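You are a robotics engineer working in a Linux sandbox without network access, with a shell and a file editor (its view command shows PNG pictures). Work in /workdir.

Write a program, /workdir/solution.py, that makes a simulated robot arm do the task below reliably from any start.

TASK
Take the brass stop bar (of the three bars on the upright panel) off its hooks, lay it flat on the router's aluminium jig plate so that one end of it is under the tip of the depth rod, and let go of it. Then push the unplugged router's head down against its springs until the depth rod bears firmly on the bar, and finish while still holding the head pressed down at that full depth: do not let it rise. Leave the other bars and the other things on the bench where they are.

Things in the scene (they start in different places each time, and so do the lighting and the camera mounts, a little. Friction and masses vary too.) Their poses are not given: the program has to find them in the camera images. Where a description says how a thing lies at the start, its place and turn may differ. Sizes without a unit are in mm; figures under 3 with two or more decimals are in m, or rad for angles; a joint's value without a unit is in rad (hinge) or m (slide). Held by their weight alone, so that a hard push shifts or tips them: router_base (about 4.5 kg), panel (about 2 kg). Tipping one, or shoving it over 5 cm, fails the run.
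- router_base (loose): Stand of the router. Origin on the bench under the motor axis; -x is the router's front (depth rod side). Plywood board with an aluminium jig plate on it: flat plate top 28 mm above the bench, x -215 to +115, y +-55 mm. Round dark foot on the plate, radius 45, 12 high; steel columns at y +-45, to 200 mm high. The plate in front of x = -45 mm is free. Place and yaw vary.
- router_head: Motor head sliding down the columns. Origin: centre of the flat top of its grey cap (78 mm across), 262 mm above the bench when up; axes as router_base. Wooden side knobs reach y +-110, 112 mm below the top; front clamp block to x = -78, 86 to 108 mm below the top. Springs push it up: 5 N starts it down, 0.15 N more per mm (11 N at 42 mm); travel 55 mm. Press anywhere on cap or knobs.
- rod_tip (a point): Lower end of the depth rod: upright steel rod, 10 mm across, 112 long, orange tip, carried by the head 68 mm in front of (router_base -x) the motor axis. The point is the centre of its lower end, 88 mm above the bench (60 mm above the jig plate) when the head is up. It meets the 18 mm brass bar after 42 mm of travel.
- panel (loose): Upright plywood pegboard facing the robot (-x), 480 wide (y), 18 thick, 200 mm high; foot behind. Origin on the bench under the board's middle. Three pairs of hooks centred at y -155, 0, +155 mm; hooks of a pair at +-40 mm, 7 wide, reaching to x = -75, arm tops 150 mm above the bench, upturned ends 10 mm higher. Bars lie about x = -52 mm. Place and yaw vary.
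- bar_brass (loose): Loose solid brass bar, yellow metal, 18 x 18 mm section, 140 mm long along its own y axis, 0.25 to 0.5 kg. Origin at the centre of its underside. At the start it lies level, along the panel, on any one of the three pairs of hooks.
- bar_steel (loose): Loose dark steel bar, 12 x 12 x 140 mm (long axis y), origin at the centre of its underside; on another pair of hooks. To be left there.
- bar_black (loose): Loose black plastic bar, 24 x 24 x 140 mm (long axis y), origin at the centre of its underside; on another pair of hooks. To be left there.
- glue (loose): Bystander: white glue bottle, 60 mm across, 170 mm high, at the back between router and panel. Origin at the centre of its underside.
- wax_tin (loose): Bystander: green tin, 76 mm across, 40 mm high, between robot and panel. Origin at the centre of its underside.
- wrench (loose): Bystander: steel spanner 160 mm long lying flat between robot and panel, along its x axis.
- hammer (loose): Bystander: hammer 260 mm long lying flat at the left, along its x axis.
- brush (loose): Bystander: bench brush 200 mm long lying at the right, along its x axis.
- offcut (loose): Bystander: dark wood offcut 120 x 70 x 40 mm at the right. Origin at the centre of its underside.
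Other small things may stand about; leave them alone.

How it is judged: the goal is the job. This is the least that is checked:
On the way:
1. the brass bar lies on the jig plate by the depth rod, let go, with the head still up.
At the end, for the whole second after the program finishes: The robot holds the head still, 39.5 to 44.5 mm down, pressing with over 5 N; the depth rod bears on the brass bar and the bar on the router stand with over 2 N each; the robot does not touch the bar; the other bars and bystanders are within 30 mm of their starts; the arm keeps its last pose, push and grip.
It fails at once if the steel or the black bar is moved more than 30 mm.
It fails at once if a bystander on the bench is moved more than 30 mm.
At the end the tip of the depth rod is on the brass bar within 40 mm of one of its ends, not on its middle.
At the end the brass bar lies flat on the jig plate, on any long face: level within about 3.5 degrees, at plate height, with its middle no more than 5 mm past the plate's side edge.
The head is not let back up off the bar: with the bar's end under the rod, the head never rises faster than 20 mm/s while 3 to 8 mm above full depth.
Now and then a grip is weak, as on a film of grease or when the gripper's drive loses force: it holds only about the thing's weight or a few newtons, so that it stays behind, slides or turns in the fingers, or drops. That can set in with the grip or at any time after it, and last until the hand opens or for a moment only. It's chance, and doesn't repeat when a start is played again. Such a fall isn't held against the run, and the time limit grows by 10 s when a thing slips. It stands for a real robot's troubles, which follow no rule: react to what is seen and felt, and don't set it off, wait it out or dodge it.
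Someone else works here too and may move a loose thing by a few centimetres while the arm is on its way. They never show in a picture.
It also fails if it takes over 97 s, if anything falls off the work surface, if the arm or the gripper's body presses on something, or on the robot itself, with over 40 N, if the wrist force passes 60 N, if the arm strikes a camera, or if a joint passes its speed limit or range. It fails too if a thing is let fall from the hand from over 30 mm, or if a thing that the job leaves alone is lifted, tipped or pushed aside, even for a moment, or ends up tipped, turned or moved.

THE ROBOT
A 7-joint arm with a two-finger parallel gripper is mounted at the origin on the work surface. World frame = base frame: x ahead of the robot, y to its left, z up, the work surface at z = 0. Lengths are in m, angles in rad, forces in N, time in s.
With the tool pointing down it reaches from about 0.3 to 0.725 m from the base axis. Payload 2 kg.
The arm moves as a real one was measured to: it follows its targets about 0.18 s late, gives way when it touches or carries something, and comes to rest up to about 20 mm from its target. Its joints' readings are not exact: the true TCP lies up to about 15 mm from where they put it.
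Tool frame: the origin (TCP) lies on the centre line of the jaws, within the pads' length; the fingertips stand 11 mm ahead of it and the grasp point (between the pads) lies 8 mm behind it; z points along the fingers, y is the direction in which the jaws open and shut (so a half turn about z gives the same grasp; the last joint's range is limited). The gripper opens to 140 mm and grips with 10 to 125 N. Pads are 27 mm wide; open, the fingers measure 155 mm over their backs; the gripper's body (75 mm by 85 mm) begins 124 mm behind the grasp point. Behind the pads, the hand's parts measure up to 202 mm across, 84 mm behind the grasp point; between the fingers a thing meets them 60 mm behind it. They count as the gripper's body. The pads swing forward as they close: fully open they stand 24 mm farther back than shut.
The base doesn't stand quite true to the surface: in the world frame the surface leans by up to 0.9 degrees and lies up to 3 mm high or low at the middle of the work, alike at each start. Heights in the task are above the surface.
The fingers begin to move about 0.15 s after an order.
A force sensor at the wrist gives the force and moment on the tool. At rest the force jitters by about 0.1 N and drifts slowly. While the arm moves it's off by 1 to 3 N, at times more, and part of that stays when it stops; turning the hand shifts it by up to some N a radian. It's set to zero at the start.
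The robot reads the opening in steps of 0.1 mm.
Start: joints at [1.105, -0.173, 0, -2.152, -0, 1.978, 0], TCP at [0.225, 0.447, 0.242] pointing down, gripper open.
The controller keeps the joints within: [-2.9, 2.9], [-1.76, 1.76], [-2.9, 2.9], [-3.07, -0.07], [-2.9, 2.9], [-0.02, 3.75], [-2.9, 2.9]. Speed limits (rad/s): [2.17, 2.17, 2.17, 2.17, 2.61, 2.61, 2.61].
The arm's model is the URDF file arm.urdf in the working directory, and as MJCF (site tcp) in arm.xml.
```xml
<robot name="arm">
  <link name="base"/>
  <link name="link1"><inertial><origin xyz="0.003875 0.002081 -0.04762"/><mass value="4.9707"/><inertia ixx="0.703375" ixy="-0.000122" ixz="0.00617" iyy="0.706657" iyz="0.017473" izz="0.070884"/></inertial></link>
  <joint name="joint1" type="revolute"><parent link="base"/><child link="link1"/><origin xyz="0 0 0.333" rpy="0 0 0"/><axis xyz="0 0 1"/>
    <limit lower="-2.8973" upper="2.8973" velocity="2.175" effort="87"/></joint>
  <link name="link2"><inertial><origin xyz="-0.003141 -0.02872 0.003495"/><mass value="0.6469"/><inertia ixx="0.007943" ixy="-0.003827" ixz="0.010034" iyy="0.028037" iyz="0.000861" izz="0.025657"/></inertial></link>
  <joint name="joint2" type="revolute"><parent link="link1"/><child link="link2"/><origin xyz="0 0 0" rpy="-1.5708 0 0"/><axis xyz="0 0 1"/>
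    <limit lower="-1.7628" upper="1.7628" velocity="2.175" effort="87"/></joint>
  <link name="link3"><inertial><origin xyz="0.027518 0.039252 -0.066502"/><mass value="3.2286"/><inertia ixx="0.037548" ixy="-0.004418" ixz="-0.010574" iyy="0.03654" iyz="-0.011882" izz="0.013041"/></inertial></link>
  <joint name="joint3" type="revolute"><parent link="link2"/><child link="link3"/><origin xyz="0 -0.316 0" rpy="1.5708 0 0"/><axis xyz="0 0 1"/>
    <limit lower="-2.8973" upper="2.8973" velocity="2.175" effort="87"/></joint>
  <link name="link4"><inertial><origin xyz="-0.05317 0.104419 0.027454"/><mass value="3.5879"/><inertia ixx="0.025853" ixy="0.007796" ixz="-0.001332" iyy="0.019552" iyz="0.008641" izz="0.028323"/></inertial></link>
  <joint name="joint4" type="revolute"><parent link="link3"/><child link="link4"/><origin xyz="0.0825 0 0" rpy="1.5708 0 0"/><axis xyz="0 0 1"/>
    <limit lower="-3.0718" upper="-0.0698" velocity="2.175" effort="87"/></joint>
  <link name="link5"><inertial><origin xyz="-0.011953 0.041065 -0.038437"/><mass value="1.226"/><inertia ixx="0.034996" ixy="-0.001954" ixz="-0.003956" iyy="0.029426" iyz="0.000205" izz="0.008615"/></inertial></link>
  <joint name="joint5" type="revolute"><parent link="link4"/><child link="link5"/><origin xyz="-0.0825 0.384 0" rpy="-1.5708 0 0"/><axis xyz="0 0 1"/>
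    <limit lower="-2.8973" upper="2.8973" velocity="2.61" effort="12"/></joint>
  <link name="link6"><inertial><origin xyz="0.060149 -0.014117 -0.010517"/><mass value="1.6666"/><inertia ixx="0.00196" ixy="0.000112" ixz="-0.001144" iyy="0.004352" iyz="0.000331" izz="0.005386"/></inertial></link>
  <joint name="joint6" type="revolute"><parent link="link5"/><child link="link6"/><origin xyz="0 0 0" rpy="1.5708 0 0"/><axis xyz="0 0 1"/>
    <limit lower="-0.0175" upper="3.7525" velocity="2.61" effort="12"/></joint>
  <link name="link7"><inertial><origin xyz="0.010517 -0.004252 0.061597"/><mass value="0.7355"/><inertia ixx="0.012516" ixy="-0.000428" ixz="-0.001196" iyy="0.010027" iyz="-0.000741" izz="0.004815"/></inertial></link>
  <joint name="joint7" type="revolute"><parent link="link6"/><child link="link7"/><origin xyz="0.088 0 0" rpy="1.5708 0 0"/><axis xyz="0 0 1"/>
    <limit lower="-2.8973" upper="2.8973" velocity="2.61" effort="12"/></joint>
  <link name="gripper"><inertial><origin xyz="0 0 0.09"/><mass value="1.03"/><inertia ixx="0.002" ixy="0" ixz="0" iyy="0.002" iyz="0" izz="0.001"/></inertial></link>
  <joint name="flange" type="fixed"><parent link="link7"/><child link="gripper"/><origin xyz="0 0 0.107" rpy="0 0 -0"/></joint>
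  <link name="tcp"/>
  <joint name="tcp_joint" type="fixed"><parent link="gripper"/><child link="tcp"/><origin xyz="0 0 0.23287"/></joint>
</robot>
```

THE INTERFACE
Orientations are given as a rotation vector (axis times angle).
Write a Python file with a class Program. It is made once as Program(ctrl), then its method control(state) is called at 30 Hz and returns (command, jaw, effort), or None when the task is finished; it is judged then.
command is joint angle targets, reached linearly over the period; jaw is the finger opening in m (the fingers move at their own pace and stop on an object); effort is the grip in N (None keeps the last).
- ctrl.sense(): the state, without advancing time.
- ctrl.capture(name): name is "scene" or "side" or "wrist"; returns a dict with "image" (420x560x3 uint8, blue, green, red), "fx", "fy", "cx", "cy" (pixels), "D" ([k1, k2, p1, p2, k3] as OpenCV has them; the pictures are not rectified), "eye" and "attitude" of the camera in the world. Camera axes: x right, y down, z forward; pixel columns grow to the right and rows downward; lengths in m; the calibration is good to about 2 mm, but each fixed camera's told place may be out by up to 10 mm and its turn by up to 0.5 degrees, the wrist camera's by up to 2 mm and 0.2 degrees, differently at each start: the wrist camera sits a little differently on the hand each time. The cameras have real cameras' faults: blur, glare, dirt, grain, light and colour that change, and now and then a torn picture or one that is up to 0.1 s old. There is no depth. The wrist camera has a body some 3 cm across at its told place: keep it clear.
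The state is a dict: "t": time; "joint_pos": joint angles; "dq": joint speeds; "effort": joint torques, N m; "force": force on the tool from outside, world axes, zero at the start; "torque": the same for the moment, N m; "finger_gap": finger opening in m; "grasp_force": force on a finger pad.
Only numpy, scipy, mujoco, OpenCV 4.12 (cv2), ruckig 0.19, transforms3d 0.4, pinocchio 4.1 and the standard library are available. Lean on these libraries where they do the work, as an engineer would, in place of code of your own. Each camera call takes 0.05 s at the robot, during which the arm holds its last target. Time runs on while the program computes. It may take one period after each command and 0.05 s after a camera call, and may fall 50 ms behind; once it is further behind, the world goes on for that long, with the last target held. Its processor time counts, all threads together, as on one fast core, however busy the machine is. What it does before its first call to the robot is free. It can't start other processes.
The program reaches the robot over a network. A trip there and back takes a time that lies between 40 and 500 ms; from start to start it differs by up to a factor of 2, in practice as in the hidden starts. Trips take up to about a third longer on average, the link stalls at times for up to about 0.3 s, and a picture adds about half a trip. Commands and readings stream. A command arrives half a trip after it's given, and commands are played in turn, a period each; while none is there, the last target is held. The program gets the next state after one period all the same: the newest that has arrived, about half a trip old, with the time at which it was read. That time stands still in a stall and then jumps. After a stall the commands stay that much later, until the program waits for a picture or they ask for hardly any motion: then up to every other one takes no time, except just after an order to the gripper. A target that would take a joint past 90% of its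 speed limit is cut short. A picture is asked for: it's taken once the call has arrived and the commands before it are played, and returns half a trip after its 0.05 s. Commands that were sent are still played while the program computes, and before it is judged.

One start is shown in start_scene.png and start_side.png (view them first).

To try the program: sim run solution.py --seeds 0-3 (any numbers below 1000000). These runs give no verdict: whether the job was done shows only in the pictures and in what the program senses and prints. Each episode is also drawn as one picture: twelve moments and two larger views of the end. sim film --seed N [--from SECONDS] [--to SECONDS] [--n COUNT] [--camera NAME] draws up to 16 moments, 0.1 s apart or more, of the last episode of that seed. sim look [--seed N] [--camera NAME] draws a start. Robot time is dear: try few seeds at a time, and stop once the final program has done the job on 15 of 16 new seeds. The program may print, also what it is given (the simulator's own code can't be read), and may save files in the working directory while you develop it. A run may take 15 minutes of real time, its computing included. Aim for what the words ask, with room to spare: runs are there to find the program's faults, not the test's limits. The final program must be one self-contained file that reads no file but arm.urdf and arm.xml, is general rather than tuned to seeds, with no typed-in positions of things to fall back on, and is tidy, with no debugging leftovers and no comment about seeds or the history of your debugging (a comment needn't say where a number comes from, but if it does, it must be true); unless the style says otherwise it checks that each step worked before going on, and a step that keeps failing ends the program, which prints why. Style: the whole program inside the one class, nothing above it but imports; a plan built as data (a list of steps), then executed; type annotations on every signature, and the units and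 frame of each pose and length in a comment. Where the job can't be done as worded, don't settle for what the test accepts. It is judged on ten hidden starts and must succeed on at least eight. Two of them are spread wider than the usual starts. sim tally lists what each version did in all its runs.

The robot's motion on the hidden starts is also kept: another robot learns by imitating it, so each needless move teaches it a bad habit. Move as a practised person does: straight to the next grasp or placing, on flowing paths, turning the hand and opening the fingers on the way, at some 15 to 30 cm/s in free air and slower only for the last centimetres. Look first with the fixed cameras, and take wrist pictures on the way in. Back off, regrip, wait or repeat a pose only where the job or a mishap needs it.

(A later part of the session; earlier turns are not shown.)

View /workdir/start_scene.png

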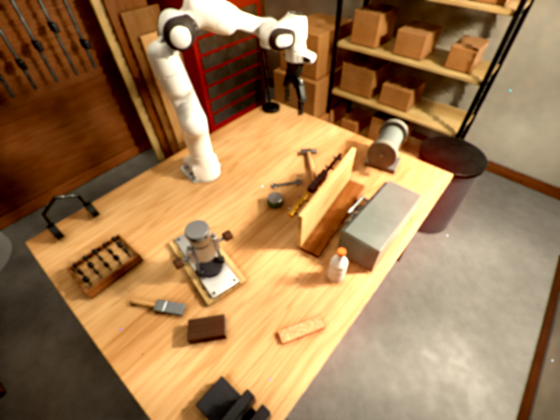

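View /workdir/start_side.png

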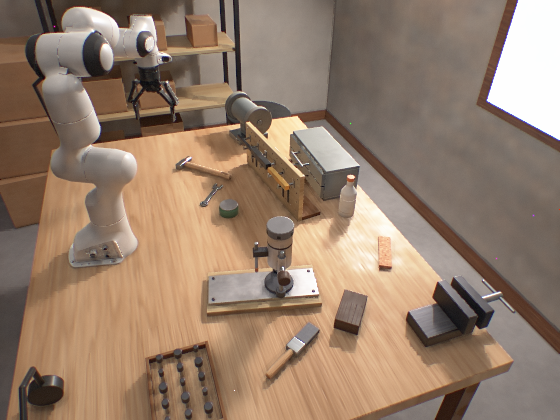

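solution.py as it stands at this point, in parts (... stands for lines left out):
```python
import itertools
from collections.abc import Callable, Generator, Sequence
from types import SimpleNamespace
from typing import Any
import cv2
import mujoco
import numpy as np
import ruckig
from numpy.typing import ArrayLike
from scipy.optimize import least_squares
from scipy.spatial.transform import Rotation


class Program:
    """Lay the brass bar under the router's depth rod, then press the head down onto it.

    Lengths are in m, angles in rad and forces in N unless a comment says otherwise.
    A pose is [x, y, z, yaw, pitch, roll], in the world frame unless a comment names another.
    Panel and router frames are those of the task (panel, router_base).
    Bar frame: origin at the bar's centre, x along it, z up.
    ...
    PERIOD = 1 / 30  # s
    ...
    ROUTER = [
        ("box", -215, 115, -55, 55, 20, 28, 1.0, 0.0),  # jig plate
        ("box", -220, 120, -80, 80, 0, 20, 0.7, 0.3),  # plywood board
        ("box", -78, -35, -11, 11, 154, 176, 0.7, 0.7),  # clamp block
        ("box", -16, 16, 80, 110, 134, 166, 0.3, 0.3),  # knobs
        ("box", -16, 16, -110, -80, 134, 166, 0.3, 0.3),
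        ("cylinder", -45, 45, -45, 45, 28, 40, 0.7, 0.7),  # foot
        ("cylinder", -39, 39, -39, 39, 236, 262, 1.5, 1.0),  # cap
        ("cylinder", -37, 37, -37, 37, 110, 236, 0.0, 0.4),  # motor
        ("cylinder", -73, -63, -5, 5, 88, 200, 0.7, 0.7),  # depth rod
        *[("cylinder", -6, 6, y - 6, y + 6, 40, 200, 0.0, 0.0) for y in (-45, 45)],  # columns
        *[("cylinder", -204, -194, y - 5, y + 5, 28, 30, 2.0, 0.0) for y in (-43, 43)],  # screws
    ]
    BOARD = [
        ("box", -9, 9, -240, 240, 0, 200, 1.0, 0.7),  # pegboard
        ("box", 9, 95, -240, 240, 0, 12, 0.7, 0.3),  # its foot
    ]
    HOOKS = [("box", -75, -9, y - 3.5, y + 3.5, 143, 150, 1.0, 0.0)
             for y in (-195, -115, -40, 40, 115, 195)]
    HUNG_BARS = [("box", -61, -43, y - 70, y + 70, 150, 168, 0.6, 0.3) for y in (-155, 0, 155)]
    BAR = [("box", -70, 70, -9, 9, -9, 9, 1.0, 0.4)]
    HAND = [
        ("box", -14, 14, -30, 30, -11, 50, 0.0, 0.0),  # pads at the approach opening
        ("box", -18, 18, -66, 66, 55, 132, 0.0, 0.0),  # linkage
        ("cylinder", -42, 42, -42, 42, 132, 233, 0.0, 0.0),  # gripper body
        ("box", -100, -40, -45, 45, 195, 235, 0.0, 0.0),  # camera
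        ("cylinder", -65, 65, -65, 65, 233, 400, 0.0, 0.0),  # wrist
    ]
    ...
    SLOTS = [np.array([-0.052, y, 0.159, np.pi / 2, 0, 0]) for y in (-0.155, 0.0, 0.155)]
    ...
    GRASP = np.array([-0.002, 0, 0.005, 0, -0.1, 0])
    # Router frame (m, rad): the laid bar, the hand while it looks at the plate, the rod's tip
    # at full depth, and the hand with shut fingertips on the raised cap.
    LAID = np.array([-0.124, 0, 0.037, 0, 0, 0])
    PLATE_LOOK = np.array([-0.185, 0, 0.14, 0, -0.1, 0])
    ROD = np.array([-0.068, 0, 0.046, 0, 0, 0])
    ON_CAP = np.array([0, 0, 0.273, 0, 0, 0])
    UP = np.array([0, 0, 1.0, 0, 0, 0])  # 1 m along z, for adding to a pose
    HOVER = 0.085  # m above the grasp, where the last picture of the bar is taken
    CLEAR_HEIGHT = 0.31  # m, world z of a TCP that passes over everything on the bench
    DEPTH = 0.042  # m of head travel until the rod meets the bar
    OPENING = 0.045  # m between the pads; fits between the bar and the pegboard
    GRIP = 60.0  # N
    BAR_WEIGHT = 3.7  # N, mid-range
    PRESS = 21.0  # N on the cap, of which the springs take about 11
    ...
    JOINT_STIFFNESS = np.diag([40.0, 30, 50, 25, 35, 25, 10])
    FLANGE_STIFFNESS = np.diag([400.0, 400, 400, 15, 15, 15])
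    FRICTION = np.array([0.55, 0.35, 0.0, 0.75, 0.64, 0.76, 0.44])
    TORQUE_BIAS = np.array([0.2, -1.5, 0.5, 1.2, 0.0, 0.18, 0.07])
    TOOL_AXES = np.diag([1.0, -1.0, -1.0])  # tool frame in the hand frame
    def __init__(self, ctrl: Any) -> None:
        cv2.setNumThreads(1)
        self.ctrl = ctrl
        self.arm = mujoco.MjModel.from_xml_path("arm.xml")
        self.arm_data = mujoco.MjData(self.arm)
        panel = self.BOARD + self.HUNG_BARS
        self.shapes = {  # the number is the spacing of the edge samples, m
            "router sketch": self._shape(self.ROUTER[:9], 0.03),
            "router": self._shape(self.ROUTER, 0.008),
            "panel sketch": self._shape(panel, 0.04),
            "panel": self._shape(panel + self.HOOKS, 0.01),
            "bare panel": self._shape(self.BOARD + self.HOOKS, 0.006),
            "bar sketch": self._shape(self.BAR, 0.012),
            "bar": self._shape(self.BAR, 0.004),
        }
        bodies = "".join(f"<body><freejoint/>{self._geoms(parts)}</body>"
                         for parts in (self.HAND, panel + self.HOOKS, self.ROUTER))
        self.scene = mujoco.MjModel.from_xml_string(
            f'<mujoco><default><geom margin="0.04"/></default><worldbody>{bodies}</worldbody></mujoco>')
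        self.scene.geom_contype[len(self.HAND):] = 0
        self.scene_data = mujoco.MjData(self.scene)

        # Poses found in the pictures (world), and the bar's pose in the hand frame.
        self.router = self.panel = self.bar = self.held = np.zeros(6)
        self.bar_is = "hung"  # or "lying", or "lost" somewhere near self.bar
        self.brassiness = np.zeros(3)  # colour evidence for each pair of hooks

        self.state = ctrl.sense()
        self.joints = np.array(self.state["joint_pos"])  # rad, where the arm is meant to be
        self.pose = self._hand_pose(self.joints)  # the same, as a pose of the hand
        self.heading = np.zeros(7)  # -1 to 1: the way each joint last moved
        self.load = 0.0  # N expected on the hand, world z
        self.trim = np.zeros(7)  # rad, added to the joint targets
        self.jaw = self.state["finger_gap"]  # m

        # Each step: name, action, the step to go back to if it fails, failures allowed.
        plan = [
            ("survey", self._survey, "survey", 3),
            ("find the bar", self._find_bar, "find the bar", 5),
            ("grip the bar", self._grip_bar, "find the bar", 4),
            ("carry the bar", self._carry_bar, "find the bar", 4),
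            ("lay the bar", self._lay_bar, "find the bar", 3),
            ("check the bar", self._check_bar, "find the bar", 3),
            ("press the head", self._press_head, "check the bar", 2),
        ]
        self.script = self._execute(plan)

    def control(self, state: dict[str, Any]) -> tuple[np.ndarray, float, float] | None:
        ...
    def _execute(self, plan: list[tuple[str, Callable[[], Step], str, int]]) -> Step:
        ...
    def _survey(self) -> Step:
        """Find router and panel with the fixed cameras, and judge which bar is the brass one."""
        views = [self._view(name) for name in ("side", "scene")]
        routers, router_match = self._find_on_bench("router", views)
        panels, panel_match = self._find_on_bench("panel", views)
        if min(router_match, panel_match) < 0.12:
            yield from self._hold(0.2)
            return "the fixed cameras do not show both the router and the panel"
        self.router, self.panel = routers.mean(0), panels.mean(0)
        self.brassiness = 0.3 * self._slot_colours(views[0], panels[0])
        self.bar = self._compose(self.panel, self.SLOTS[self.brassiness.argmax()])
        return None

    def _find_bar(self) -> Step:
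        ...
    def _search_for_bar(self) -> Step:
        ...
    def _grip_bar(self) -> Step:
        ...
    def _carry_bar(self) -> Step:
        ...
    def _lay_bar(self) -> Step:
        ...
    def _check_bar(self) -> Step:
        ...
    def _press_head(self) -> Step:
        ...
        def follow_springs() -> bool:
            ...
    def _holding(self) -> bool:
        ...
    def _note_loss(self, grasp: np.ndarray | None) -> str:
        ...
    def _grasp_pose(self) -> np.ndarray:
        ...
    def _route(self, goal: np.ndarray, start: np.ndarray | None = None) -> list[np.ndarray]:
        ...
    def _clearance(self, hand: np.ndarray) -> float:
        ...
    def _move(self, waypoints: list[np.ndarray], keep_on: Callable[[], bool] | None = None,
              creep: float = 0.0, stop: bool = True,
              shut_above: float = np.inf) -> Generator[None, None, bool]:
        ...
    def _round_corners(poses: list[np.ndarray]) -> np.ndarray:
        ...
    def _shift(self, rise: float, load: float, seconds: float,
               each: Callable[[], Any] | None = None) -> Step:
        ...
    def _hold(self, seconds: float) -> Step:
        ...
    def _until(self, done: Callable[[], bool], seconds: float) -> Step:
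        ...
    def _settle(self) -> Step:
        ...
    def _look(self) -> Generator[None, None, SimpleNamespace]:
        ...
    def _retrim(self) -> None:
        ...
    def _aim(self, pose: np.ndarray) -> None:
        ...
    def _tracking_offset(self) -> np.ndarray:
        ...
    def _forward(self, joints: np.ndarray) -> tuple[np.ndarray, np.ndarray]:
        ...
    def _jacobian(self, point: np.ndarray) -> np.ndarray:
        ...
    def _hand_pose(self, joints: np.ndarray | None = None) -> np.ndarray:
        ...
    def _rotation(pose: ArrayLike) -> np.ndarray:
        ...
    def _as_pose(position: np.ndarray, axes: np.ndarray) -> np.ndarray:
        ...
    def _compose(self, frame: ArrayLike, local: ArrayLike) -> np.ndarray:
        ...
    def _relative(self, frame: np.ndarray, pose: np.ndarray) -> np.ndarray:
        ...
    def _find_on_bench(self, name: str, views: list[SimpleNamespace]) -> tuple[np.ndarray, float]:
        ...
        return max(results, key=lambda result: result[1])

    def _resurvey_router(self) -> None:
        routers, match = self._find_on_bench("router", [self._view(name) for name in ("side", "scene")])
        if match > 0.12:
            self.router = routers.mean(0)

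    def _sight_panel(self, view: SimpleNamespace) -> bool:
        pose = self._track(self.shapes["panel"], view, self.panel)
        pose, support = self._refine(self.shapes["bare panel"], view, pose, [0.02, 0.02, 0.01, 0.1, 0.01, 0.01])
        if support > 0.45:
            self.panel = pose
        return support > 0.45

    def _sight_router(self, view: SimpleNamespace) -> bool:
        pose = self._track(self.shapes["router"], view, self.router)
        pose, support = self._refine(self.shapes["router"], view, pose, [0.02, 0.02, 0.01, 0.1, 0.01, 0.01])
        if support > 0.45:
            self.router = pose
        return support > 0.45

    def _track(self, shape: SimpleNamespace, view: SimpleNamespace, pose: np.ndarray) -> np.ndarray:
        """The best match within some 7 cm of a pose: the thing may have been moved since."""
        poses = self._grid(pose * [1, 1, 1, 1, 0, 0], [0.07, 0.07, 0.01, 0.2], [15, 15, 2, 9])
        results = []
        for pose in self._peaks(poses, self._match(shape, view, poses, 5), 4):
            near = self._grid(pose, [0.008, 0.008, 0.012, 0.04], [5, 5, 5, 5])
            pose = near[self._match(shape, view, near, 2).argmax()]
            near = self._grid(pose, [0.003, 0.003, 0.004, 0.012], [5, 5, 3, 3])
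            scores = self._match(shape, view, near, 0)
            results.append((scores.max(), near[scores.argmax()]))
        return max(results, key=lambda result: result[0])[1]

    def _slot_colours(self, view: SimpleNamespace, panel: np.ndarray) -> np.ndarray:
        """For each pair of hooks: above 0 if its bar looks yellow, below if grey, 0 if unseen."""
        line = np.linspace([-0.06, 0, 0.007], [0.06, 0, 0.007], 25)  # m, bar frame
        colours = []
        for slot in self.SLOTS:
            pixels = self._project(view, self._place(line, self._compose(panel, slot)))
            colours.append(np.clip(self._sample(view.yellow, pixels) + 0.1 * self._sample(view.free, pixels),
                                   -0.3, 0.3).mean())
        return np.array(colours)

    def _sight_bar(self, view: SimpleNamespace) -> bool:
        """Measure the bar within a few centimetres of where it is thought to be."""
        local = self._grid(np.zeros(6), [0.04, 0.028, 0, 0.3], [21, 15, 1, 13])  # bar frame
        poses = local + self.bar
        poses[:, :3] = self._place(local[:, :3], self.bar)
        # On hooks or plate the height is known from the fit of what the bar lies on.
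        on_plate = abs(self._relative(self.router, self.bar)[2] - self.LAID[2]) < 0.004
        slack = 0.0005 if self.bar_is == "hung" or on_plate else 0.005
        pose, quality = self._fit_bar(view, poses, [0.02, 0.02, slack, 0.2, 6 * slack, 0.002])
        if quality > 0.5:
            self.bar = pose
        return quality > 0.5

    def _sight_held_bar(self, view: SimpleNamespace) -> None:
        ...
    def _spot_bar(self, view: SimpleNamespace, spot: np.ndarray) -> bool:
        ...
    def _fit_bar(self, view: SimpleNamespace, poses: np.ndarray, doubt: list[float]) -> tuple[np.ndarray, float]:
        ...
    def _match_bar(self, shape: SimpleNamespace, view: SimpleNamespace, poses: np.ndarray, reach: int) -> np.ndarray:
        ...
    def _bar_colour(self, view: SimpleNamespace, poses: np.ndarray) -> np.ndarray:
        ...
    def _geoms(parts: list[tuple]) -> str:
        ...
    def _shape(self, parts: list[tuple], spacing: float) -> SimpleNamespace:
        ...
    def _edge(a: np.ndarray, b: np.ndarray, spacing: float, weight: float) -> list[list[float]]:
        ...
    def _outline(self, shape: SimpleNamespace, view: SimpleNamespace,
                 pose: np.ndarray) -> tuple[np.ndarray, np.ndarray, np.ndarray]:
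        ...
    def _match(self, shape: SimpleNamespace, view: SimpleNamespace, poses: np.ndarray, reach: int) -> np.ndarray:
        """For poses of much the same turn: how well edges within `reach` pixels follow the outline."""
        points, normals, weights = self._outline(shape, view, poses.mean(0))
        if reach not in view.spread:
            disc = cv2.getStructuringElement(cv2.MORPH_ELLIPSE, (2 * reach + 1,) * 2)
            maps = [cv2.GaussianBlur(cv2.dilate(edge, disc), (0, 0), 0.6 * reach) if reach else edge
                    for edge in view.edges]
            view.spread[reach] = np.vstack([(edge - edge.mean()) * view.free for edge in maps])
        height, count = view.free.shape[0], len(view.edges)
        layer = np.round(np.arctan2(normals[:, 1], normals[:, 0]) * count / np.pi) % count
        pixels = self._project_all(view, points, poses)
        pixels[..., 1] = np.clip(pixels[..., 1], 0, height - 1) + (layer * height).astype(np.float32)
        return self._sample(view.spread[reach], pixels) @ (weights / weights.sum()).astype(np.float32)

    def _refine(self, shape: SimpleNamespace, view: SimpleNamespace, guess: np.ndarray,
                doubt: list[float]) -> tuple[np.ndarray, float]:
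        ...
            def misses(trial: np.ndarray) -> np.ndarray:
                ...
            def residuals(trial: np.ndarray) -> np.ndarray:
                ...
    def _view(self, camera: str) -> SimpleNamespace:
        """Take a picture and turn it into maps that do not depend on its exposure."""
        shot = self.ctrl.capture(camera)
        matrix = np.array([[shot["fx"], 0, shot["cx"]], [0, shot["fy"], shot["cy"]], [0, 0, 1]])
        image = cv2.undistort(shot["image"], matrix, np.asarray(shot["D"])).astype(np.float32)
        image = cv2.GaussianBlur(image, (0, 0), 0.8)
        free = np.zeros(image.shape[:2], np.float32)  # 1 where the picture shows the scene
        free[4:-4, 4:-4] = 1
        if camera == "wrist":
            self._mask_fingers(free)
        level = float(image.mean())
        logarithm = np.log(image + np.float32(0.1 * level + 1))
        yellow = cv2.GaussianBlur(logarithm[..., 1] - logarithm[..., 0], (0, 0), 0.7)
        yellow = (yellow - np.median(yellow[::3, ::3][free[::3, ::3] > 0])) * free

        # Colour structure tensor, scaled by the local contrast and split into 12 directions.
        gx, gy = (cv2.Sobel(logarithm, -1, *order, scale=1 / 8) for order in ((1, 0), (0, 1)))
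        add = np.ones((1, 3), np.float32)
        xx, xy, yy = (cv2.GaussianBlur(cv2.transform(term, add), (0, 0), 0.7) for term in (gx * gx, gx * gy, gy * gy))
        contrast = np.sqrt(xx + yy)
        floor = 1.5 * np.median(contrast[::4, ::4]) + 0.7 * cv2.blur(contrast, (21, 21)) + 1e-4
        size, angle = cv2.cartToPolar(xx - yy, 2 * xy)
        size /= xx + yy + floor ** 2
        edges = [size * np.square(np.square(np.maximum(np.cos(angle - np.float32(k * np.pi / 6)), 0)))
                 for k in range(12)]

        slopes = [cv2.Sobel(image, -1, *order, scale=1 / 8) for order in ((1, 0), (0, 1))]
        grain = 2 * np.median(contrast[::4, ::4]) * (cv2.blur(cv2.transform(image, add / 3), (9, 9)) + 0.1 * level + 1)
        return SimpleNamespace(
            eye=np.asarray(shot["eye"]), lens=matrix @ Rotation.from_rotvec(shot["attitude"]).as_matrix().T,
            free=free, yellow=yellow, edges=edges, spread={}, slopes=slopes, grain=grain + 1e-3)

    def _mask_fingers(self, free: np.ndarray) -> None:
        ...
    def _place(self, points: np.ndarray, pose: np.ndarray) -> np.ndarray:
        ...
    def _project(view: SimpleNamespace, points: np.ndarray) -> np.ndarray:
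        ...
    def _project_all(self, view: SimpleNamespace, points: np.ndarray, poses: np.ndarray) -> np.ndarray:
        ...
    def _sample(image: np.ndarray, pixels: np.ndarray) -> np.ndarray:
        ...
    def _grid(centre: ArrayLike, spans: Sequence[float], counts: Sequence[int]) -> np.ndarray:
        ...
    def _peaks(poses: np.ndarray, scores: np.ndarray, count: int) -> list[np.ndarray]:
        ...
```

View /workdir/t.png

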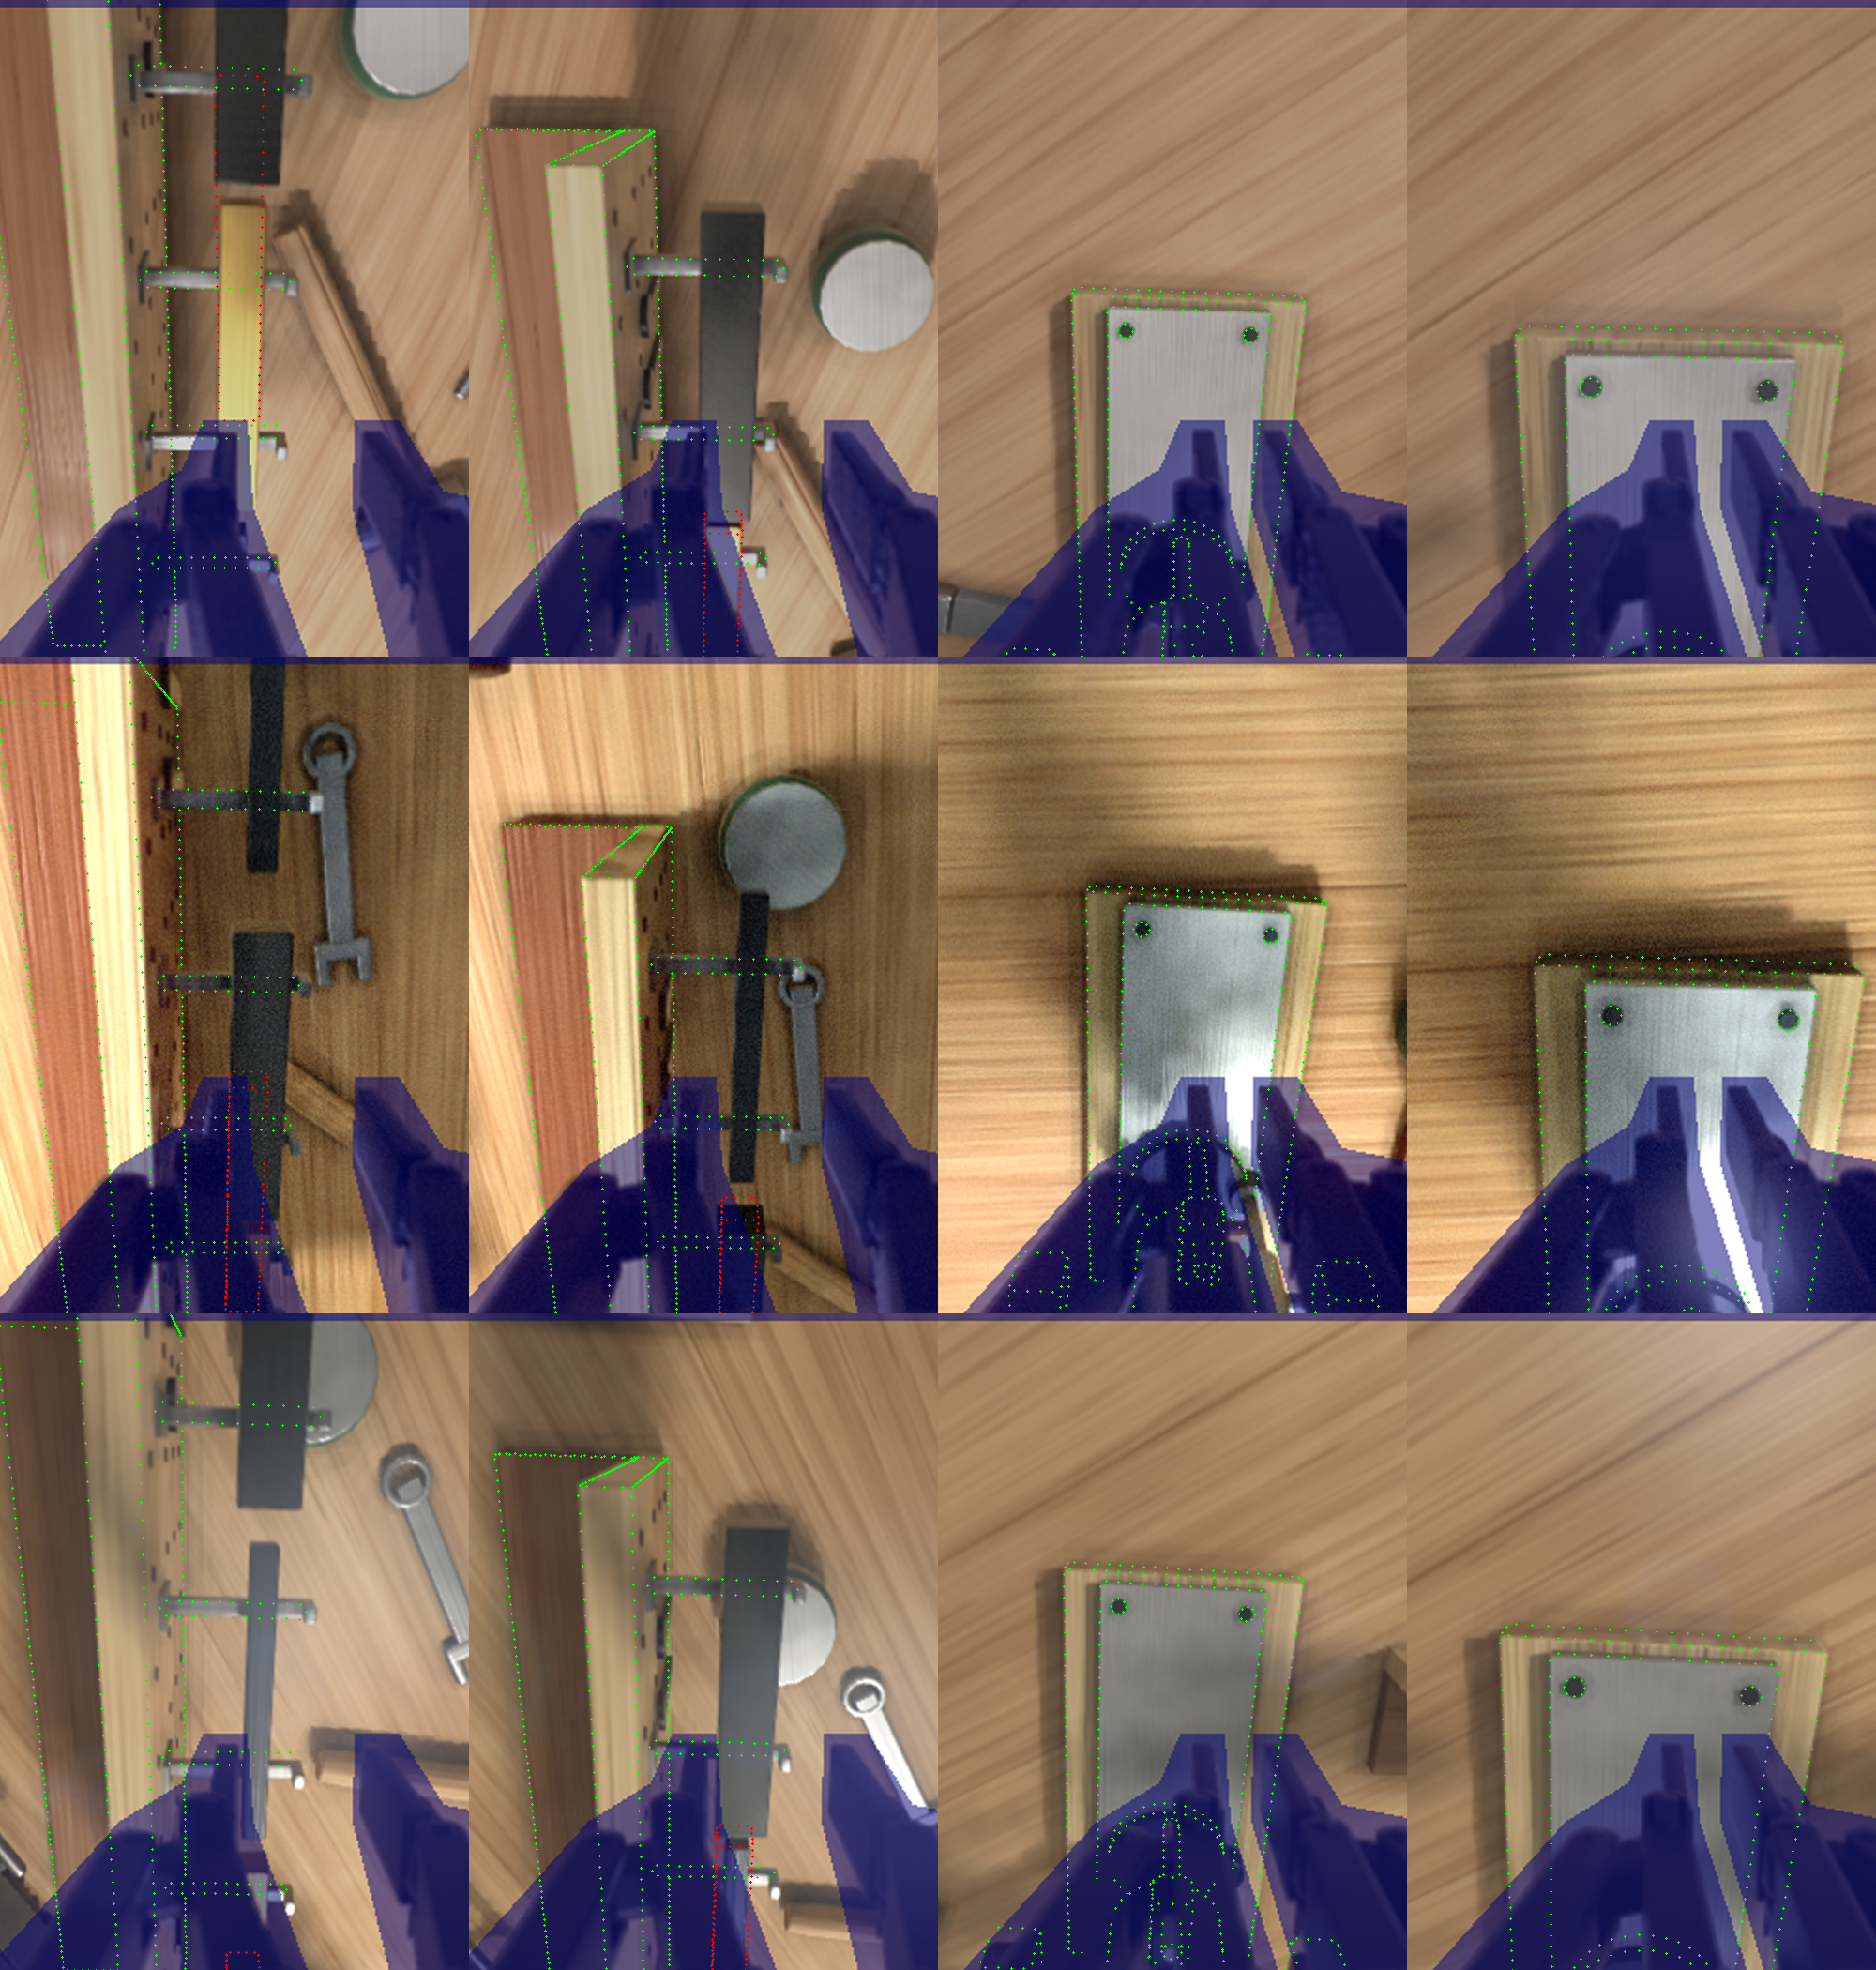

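```bash
cd /workdir; python - <<'E'
s=open('solution.py').read()
def rep(a,b):
    global s
    assert s.count(a)==1,a; s=s.replace(a,b)
rep('"box", 9, 95,','"box", 9, 100,')
a=s.index('    def _sight_panel'); b=s.index('    def _slot_colours')
s=s[:a]+'''    def _sight_panel(self, view: SimpleNamespace) -> bool:
        def score(poses: np.ndarray, reach: int) -> np.ndarray:
            return self._match(self.shapes["panel"], view, poses, reach) + 0.5 * self._bar_row(view, poses)

        pose, support = self._refine(self.shapes["bare panel"], view, self._track(score, self.panel), self.STANDING)
        if support > 0.5:
            self.panel = pose
        return support > 0.5

    def _sight_router(self, view: SimpleNamespace) -> bool:
        def score(poses: np.ndarray, reach: int) -> np.ndarray:
            return self._match(self.shapes["router"], view, poses, reach)

        pose, support = self._refine(self.shapes["router"], view, self._track(score, self.router), self.STANDING)
        if support > 0.5:
            self.router = pose
        return support > 0.5

    def _track(self, score: Callable[[np.ndarray, int], np.ndarray], pose: np.ndarray) -> np.ndarray:
        """The best scoring pose within some 7 cm of the last: the thing may have been moved."""
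        poses = self._grid(pose * [1, 1, 1, 1, 0, 0], [0.07, 0.07, 0.006, 0.2], [15, 15, 2, 9])
        results = []
        for pose in self._peaks(poses, score(poses, 5), 4):
            near = self._grid(pose, [0.008, 0.008, 0.012, 0.04], [5, 5, 5, 5])
            near = self._grid(near[score(near, 2).argmax()], [0.003, 0.003, 0.004, 0.012], [5, 5, 3, 3])
            scores = score(near, 0)
            results.append((scores.max(), near[scores.argmax()]))
        return max(results, key=lambda result: result[0])[1]

    def _bar_row(self, view: SimpleNamespace, panels: np.ndarray) -> np.ndarray:
        """For each pose of the panel: how much its bars differ from wood, less its gaps.

        The hooks are almost evenly spaced, so their edges alone also fit one hook further on.
        """
        bars = [slot[1] + along for slot in self.SLOTS for along in np.linspace(-0.06, 0.06, 9)]
        gaps = [-0.24, -0.08, -0.075, 0.075, 0.08, 0.24]  # m, panel y
        means = []
        for row in (bars, gaps):
            pixels = self._project_all(view, np.array([[-0.052, y, 0.165] for y in row]), panels)
            unlike = np.minimum(np.abs(self._sample(view.yellow, pixels)), 0.25)
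            means.append((unlike.sum(1) + 0.05) / (self._sample(view.free, pixels).sum(1) + 0.3))
        return means[0] - means[1]

'''+s[b:]
rep('''    HOVER = 0.085''','''    STANDING = [0.02, 0.02, 0.01, 0.1, 0.01, 0.01]  # m, rad: doubt in a rough pose of panel or router
    HOVER = 0.085''')
rep('''        pixels[..., 1] = np.clip(pixels[..., 1], 0, height - 1) + (layer * height).astype(np.float32)
        return self._sample(view.spread[reach], pixels) @ (weights / weights.sum()).astype(np.float32)
''','''        weights = (weights / weights.sum()).astype(np.float32)
        in_view = self._sample(view.free, pixels) @ weights if view.close_up else 1.0
        pixels[..., 1] = np.clip(pixels[..., 1], 0, height - 1) + (layer * height).astype(np.float32)
        return self._sample(view.spread[reach], pixels) @ weights / (0.9 * in_view + 0.1)
''')
rep('free=free, yellow','close_up=camera == "wrist", free=free, yellow')
rep('self.brassiness = 0.3 * self._slot_colours(views[0], panels[0])','# In doubt the middle bar is tried first, since the others can be seen from above it.\n        self.brassiness = 0.3 * (self._slot_colours(views[0], panels[0]) + [0, 0.05, 0])')
open('solution.py','w').write(s)
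E
export OMP_NUM_THREADS=1 OPENBLAS_NUM_THREADS=1; python off.py | tail -n +15
cat > mk.sh <<'E'
#!/bin/bash
(sed 's/^class Program:/class Base:/' solution.py; cat devtail.py) > dev.py
E
cat > devtail.py <<'E'

import pickle,time,os
class Wrap:
    def __init__(s,c,o): s.c=c; s.o=o
    def sense(s): return s.c.sense()
    def capture(s,n):
        r=s.c.capture(n); s.o.shots.append(dict(name=n,shot=r,st=s.c.sense(),step=s.o.cur,before={k:getattr(s.o,k) for k in('router','panel','bar','held','bar_is')},fits=[])); return r
class Program(Base):
    def __init__(s,ctrl):
        s.shots=[];s.log=[];s.cur='';np.set_printoptions(precision=3,suppress=True,linewidth=200)
        super().__init__(Wrap(ctrl,s))
    def _execute(s,plan):
        def w(n,a):
            def g():
                s.cur=n; t=s.state['t']; r=yield from a()
                print(f"  [{t:.1f}-{s.state['t']:.1f}] {n} err",((s._hand_pose()-s.pose)[:4]*1e3).round(1),'F',s.state['force'].round(1),'gap %.1f'%(s.state['finger_gap']*1e3),'gf %.0f'%s.state['grasp_force']); return r
            return g
        r=yield from super()._execute([(n,w(n,a),f,k) for n,a,f,k in plan])
        key='%d_%d'%tuple(abs(s.shots[0]['shot']['eye'][:2])*1e4)
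        pickle.dump(dict(shots=s.shots,log=s.log),open(f'data/r_{key}.pkl','wb')); print('key',key)
    def _refine(s,shape,view,guess,doubt):
        r=super()._refine(shape,view,guess,doubt); n=[k for k,v in s.shapes.items() if v is shape][0]; s.shots[-1]['fits'].append((n,*r))
        if n!='bar': print('    ',n,'moved',((r[0]-(s.router if n=='router' else s.panel))[:4]*1e3).round(0),'z %.1f'%(r[0][2]*1e3),'sup %.2f'%r[1])
        return r
    def _fit_bar(s,view,poses,doubt):
        r=super()._fit_bar(view,poses,doubt)
        ref={'carry the bar':view.hand,'check the bar':s.router}.get(s.cur,s.panel)
        print('     bar rel',(s._relative(ref,r[0])*1e3).round(1),'q %.2f col %.2f'%(r[1],s._bar_colour(view,r[0][None])[0]),*(['held',(s.held*1e3).round(1)] if s.cur=='carry the bar' else [])); return r
    def control(s,st):
        r=super().control(st); s.log.append((st,s.pose,s.cur,s.jaw,s.load)); return r
E
chmod +x mk.sh; ./mk.sh; sim run dev.py --seeds 0-3
```

```text
0.539 p0
     _refine (array([ 0.528,  0.227,  0.005,  0.319, -0.011, -0.001]), 0.7198670613231699)
     _refine (array([ 0.478,  0.207,  0.163,  1.882,  0.001, -0.011]), 0.971779721489041)
[-0.049  0.255  0.   ] True [-0.051 -0.003  0.159  1.563  0.    -0.   ]
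0.2500791549682617
0.539 p1
     _refine (array([ 0.527,  0.227,  0.005,  0.32 , -0.011, -0.001]), 0.7304834356943728)
     _refine (array([ 0.477,  0.207,  0.163,  1.877,  0.001, -0.011]), 0.8685125828112817)
[-0.044  0.188  0.   ] True [-0.051 -0.003  0.159  1.557  0.     0.   ]
0.24223685264587402
0.539 p2
     _refine (array([ 0.531,  0.224,  0.002,  0.321, -0.007, -0.014]), 0.725474374819284)
     _refine (array([ 0.486,  0.203,  0.161,  1.791,  0.014, -0.007]), 0.0)
[-0.107  0.     0.   ] False [-0.052 -0.     0.159  1.571  0.    -0.   ]
0.2229762077331543
0.539 r0
     _refine (array([ 0.55 , -0.418,  0.006, -0.626, -0.002, -0.001]), 0.8937506848129823)
0.16452288627624512
0.539 r1
     _refine (array([ 0.551, -0.414,  0.006, -0.619, -0.001, -0.001]), 0.9214914893622582)
0.16010403633117676
0.504 p0
     _refine (array([ 0.499,  0.276,  0.004, -0.151,  0.008, -0.001]), 0.8136791886556525)
     _refine (array([0.467, 0.43 , 0.163, 1.47 , 0.001, 0.008]), 0.0)
[-0.177 -0.235  0.   ] False [-0.052  0.155  0.159  1.571  0.    -0.   ]
0.22217535972595215
0.504 p1
     _refine (array([ 0.5  ,  0.277,  0.003, -0.15 ,  0.001,  0.   ]), 0.677707833161068)
     _refine (array([ 0.441,  0.402,  0.162,  1.47 , -0.   ,  0.001]), 0.5597803966558902)
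[-0.162 -0.198  0.   ] False [-0.052  0.155  0.159  1.571  0.     0.   ]
0.22949719429016113
0.504 p2
     _refine (array([ 0.506,  0.273, -0.002, -0.15 , -0.004, -0.006]), 0.7566293292842903)
     _refine (array([ 0.445,  0.262,  0.157,  1.484,  0.006, -0.004]), 0.6908312173090517)
[-0.291  0.     0.   ] False [-0.052  0.     0.159  1.571  0.     0.   ]
0.2587862014770508
0.504 r0
     _refine (array([ 0.509, -0.156,  0.004, -0.113, -0.   , -0.002]), 0.9464679698749471)
0.1625514030456543
0.504 r1
     _refine (array([ 0.508, -0.154,  0.004, -0.113, -0.001, -0.001]), 0.9127857797669681)
0.16404938697814941
0.508 p0
     _refine (array([ 0.571,  0.158, -0.001, -0.566,  0.011,  0.001]), 0.788373577882209)
     _refine (array([ 0.591,  0.282,  0.159,  1.044, -0.001,  0.011]), 0.8351956068582669)
[-0.072 -0.163  0.   ] False [-0.052  0.155  0.159  1.571  0.     0.   ]
0.2024550437927246
0.508 p1
     _refine (array([ 0.571,  0.158, -0.002, -0.565,  0.012,  0.001]), 0.7247086581282809)
     _refine (array([ 0.591,  0.291,  0.158,  1.106, -0.001,  0.012]), 0.0)
[-0.073 -0.174  0.   ] False [-0.052  0.155  0.159  1.571  0.     0.   ]
0.20175909996032715
0.508 p2
     _refine (array([ 0.575,  0.155, -0.003, -0.561,  0.012, -0.001]), 0.6993943405905958)
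     _refine (array([0.529, 0.175, 0.156, 1.06 , 0.001, 0.012]), 0.0)
[-0.172  0.     0.   ] False [-0.052  0.     0.159  1.571  0.     0.   ]
0.2070012092590332
0.508 r0
     _refine (array([ 0.511, -0.278,  0.006, -0.587, -0.001, -0.002]), 0.9391313265129468)
0.16804289817810059
0.508 r1
     _refine (array([ 0.511, -0.276,  0.005, -0.584, -0.   , -0.001]), 0.9206862149312718)
0.17343664169311523
seed 0: stopped at 3.33 s: the program stopped with an error, or used up its computing time (3.33 s, 0.61 s of it while the program computed)
  peaks (forces smoothed over 0.04 s; joint_speed as a share of its limit): {'wrist_N': 1.55, 'joint_speed': 0.53}
  printed:
    Traceback (most recent call last):
      File "/workdir/dev.py", line 923, in control
        r=super().control(st); s.log.append((st,s.pose,s.cur,s.jaw,s.load)); return r
      File "/workdir/dev.py", line 140, in control
        next(self.script)
        ~~~~^^^^^^^^^^^^^
      File "/workdir/dev.py", line 911, in _execute
        r=yield from super()._execute([(n,w(n,a),f,k) for n,a,f,k in plan])
          ^^^^^^^^^^^^^^^^^^^^^^^^^^^^^^^^^^^^^^^^^^^^^^^^^^^^^^^^^^^^^^^^^
      File "/workdir/dev.py", line 152, in _execute
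        fault = yield from action()
                ^^^^^^^^^^^^^^^^^^^
      File "/workdir/dev.py", line 908, in g
        s.cur=n; t=s.state['t']; r=yield from a()
                                   ^^^^^^^^^^^^^^
      File "/workdir/dev.py", line 222, in _grip_bar
        yield from self._move([grasp + 0.055 * self.UP, grasp], creep=0.015)
      File "/workdir/dev.py", line 410, in _move
        legs = [(arc[-1] - creep, 0.05, 0.2)] * (arc[-1] > creep + 0.01) + [(arc[-1], 0.0, 0.05)]
               ~~~~~~~~~~~~~~~~~~~~~~~~~~~~~~~^~~~~~~~~~~~~~~~~~~~~~~~~~
    TypeError: can't multiply sequence by non-int of type 'numpy.bool'
      [0.0-0.0] survey err [0. 0. 0. 0.] F [0. 0. 0.] gap 139.9 gf 0
         bare panel moved [ 22.  -6.   5. -25.] z 4.7 sup 0.71
         bar rel [ -51.2   -5.1  158.9 1557.6    0.2    0.1] q 0.83 col 0.19
      [0.0-3.3] find the bar err [ 0.1 -1.1 -0.3 -2.5] F [-0.7 -0.   0.2] gap 45.0 gf 0
seed 1: stopped at 3.46 s: the program stopped with an error, or used up its computing time (3.46 s, 0.57 s of it while the program computed)
  peaks (forces smoothed over 0.04 s; joint_speed as a share of its limit): {'wrist_N': 1.37, 'joint_speed': 0.36}
  printed:
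    Traceback (most recent call last):
      File "/workdir/dev.py", line 923, in control
        r=super().control(st); s.log.append((st,s.pose,s.cur,s.jaw,s.load)); return r
      File "/workdir/dev.py", line 140, in control
        next(self.script)
        ~~~~^^^^^^^^^^^^^
      File "/workdir/dev.py", line 911, in _execute
        r=yield from super()._execute([(n,w(n,a),f,k) for n,a,f,k in plan])
          ^^^^^^^^^^^^^^^^^^^^^^^^^^^^^^^^^^^^^^^^^^^^^^^^^^^^^^^^^^^^^^^^^
      File "/workdir/dev.py", line 152, in _execute
        fault = yield from action()
                ^^^^^^^^^^^^^^^^^^^
      File "/workdir/dev.py", line 908, in g
        s.cur=n; t=s.state['t']; r=yield from a()
                                   ^^^^^^^^^^^^^^
      File "/workdir/dev.py", line 222, in _grip_bar
        yield from self._move([grasp + 0.055 * self.UP, grasp], creep=0.015)
      File "/workdir/dev.py", line 410, in _move
        legs = [(arc[-1] - creep, 0.05, 0.2)] * (arc[-1] > creep + 0.01) + [(arc[-1], 0.0, 0.05)]
               ~~~~~~~~~~~~~~~~~~~~~~~~~~~~~~~^~~~~~~~~~~~~~~~~~~~~~~~~~
    TypeError: can't multiply sequence by non-int of type 'numpy.bool'
      [0.0-0.0] survey err [0. 0. 0. 0.] F [0. 0. 0.] gap 139.9 gf 0
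         bare panel moved [  8.   8.   3. -33.] z 2.6 sup 0.69
         bar rel [ -52.9  151.3  159.  1582.    -0.1    0. ] q 0.79 col 0.30
      [0.0-3.4] find the bar err [ 1.2  0.7 -0.2 -1.1] F [-0.1  0.4 -0.1] gap 45.0 gf 0
seed 2: stopped at 5.77 s: the program stopped with an error, or used up its computing time (5.77 s, 0.88 s of it while the program computed)
  peaks (forces smoothed over 0.04 s; joint_speed as a share of its limit): {'wrist_N': 1.78, 'joint_speed': 0.38}
  printed:
    Traceback (most recent call last):
      File "/workdir/dev.py", line 923, in control
        r=super().control(st); s.log.append((st,s.pose,s.cur,s.jaw,s.load)); return r
      File "/workdir/dev.py", line 140, in control
        next(self.script)
        ~~~~^^^^^^^^^^^^^
      File "/workdir/dev.py", line 911, in _execute
        r=yield from super()._execute([(n,w(n,a),f,k) for n,a,f,k in plan])
          ^^^^^^^^^^^^^^^^^^^^^^^^^^^^^^^^^^^^^^^^^^^^^^^^^^^^^^^^^^^^^^^^^
      File "/workdir/dev.py", line 152, in _execute
        fault = yield from action()
                ^^^^^^^^^^^^^^^^^^^
      File "/workdir/dev.py", line 908, in g
        s.cur=n; t=s.state['t']; r=yield from a()
                                   ^^^^^^^^^^^^^^
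      File "/workdir/dev.py", line 222, in _grip_bar
        yield from self._move([grasp + 0.055 * self.UP, grasp], creep=0.015)
      File "/workdir/dev.py", line 410, in _move
        legs = [(arc[-1] - creep, 0.05, 0.2)] * (arc[-1] > creep + 0.01) + [(arc[-1], 0.0, 0.05)]
               ~~~~~~~~~~~~~~~~~~~~~~~~~~~~~~~^~~~~~~~~~~~~~~~~~~~~~~~~~
    TypeError: can't multiply sequence by non-int of type 'numpy.bool'
      [0.0-0.0] survey err [0. 0. 0. 0.] F [0. 0. 0.] gap 139.9 gf 0
         bare panel moved [  1. -15.  -0. -22.] z -0.1 sup 0.68
         bare panel moved [-4.  5. -0.  1.] z -0.5 sup 0.70
         bar rel [ -51.7  158.2  159.  1568.4   -0.2    0.1] q 0.81 col 0.22
      [0.0-5.7] find the bar err [-2.5  3.1 -1.5  1.3] F [ 0.2 -0.1  0.1] gap 45.0 gf 0
seed 3: stopped at 3.39 s: the program stopped with an error, or used up its computing time (3.39 s, 0.7 s of it while the program computed)
  peaks (forces smoothed over 0.04 s; joint_speed as a share of its limit): {'wrist_N': 1.3, 'joint_speed': 0.38}
  printed:
    Traceback (most recent call last):
      File "/workdir/dev.py", line 923, in control
        r=super().control(st); s.log.append((st,s.pose,s.cur,s.jaw,s.load)); return r
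      File "/workdir/dev.py", line 140, in control
        next(self.script)
        ~~~~^^^^^^^^^^^^^
      File "/workdir/dev.py", line 911, in _execute
        r=yield from super()._execute([(n,w(n,a),f,k) for n,a,f,k in plan])
          ^^^^^^^^^^^^^^^^^^^^^^^^^^^^^^^^^^^^^^^^^^^^^^^^^^^^^^^^^^^^^^^^^
      File "/workdir/dev.py", line 152, in _execute
        fault = yield from action()
                ^^^^^^^^^^^^^^^^^^^
      File "/workdir/dev.py", line 908, in g
        s.cur=n; t=s.state['t']; r=yield from a()
                                   ^^^^^^^^^^^^^^
      File "/workdir/dev.py", line 222, in _grip_bar
        yield from self._move([grasp + 0.055 * self.UP, grasp], creep=0.015)
      File "/workdir/dev.py", line 410, in _move
        legs = [(arc[-1] - creep, 0.05, 0.2)] * (arc[-1] > creep + 0.01) + [(arc[-1], 0.0, 0.05)]
               ~~~~~~~~~~~~~~~~~~~~~~~~~~~~~~~^~~~~~~~~~~~~~~~~~~~~~~~~~
    TypeError: can't multiply sequence by non-int of type 'numpy.bool'
      [0.0-0.0] survey err [0. 0. 0. 0.] F [0. 0. 0.] gap 139.9 gf 0
         bare panel moved [  3.  18. -11. -44.] z -11.4 sup 0.73
         bar rel [ -55.1  154.4  159.  1566.5    0.     0.1] q 0.85 col 0.23
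      [0.0-3.3] find the bar err [ 1.2  0.3 -0.1 -1.3] F [-0.  -0.2 -0.2] gap 45.0 gf 0
seed 0 drawn, picture: /workdir/pics/film_21_0.png
seed 1 drawn, picture: /workdir/pics/film_21_1.png
seed 2 drawn, picture: /workdir/pics/film_21_2.png
seed 3 drawn, picture: /workdir/pics/film_21_3.png
4 run
```

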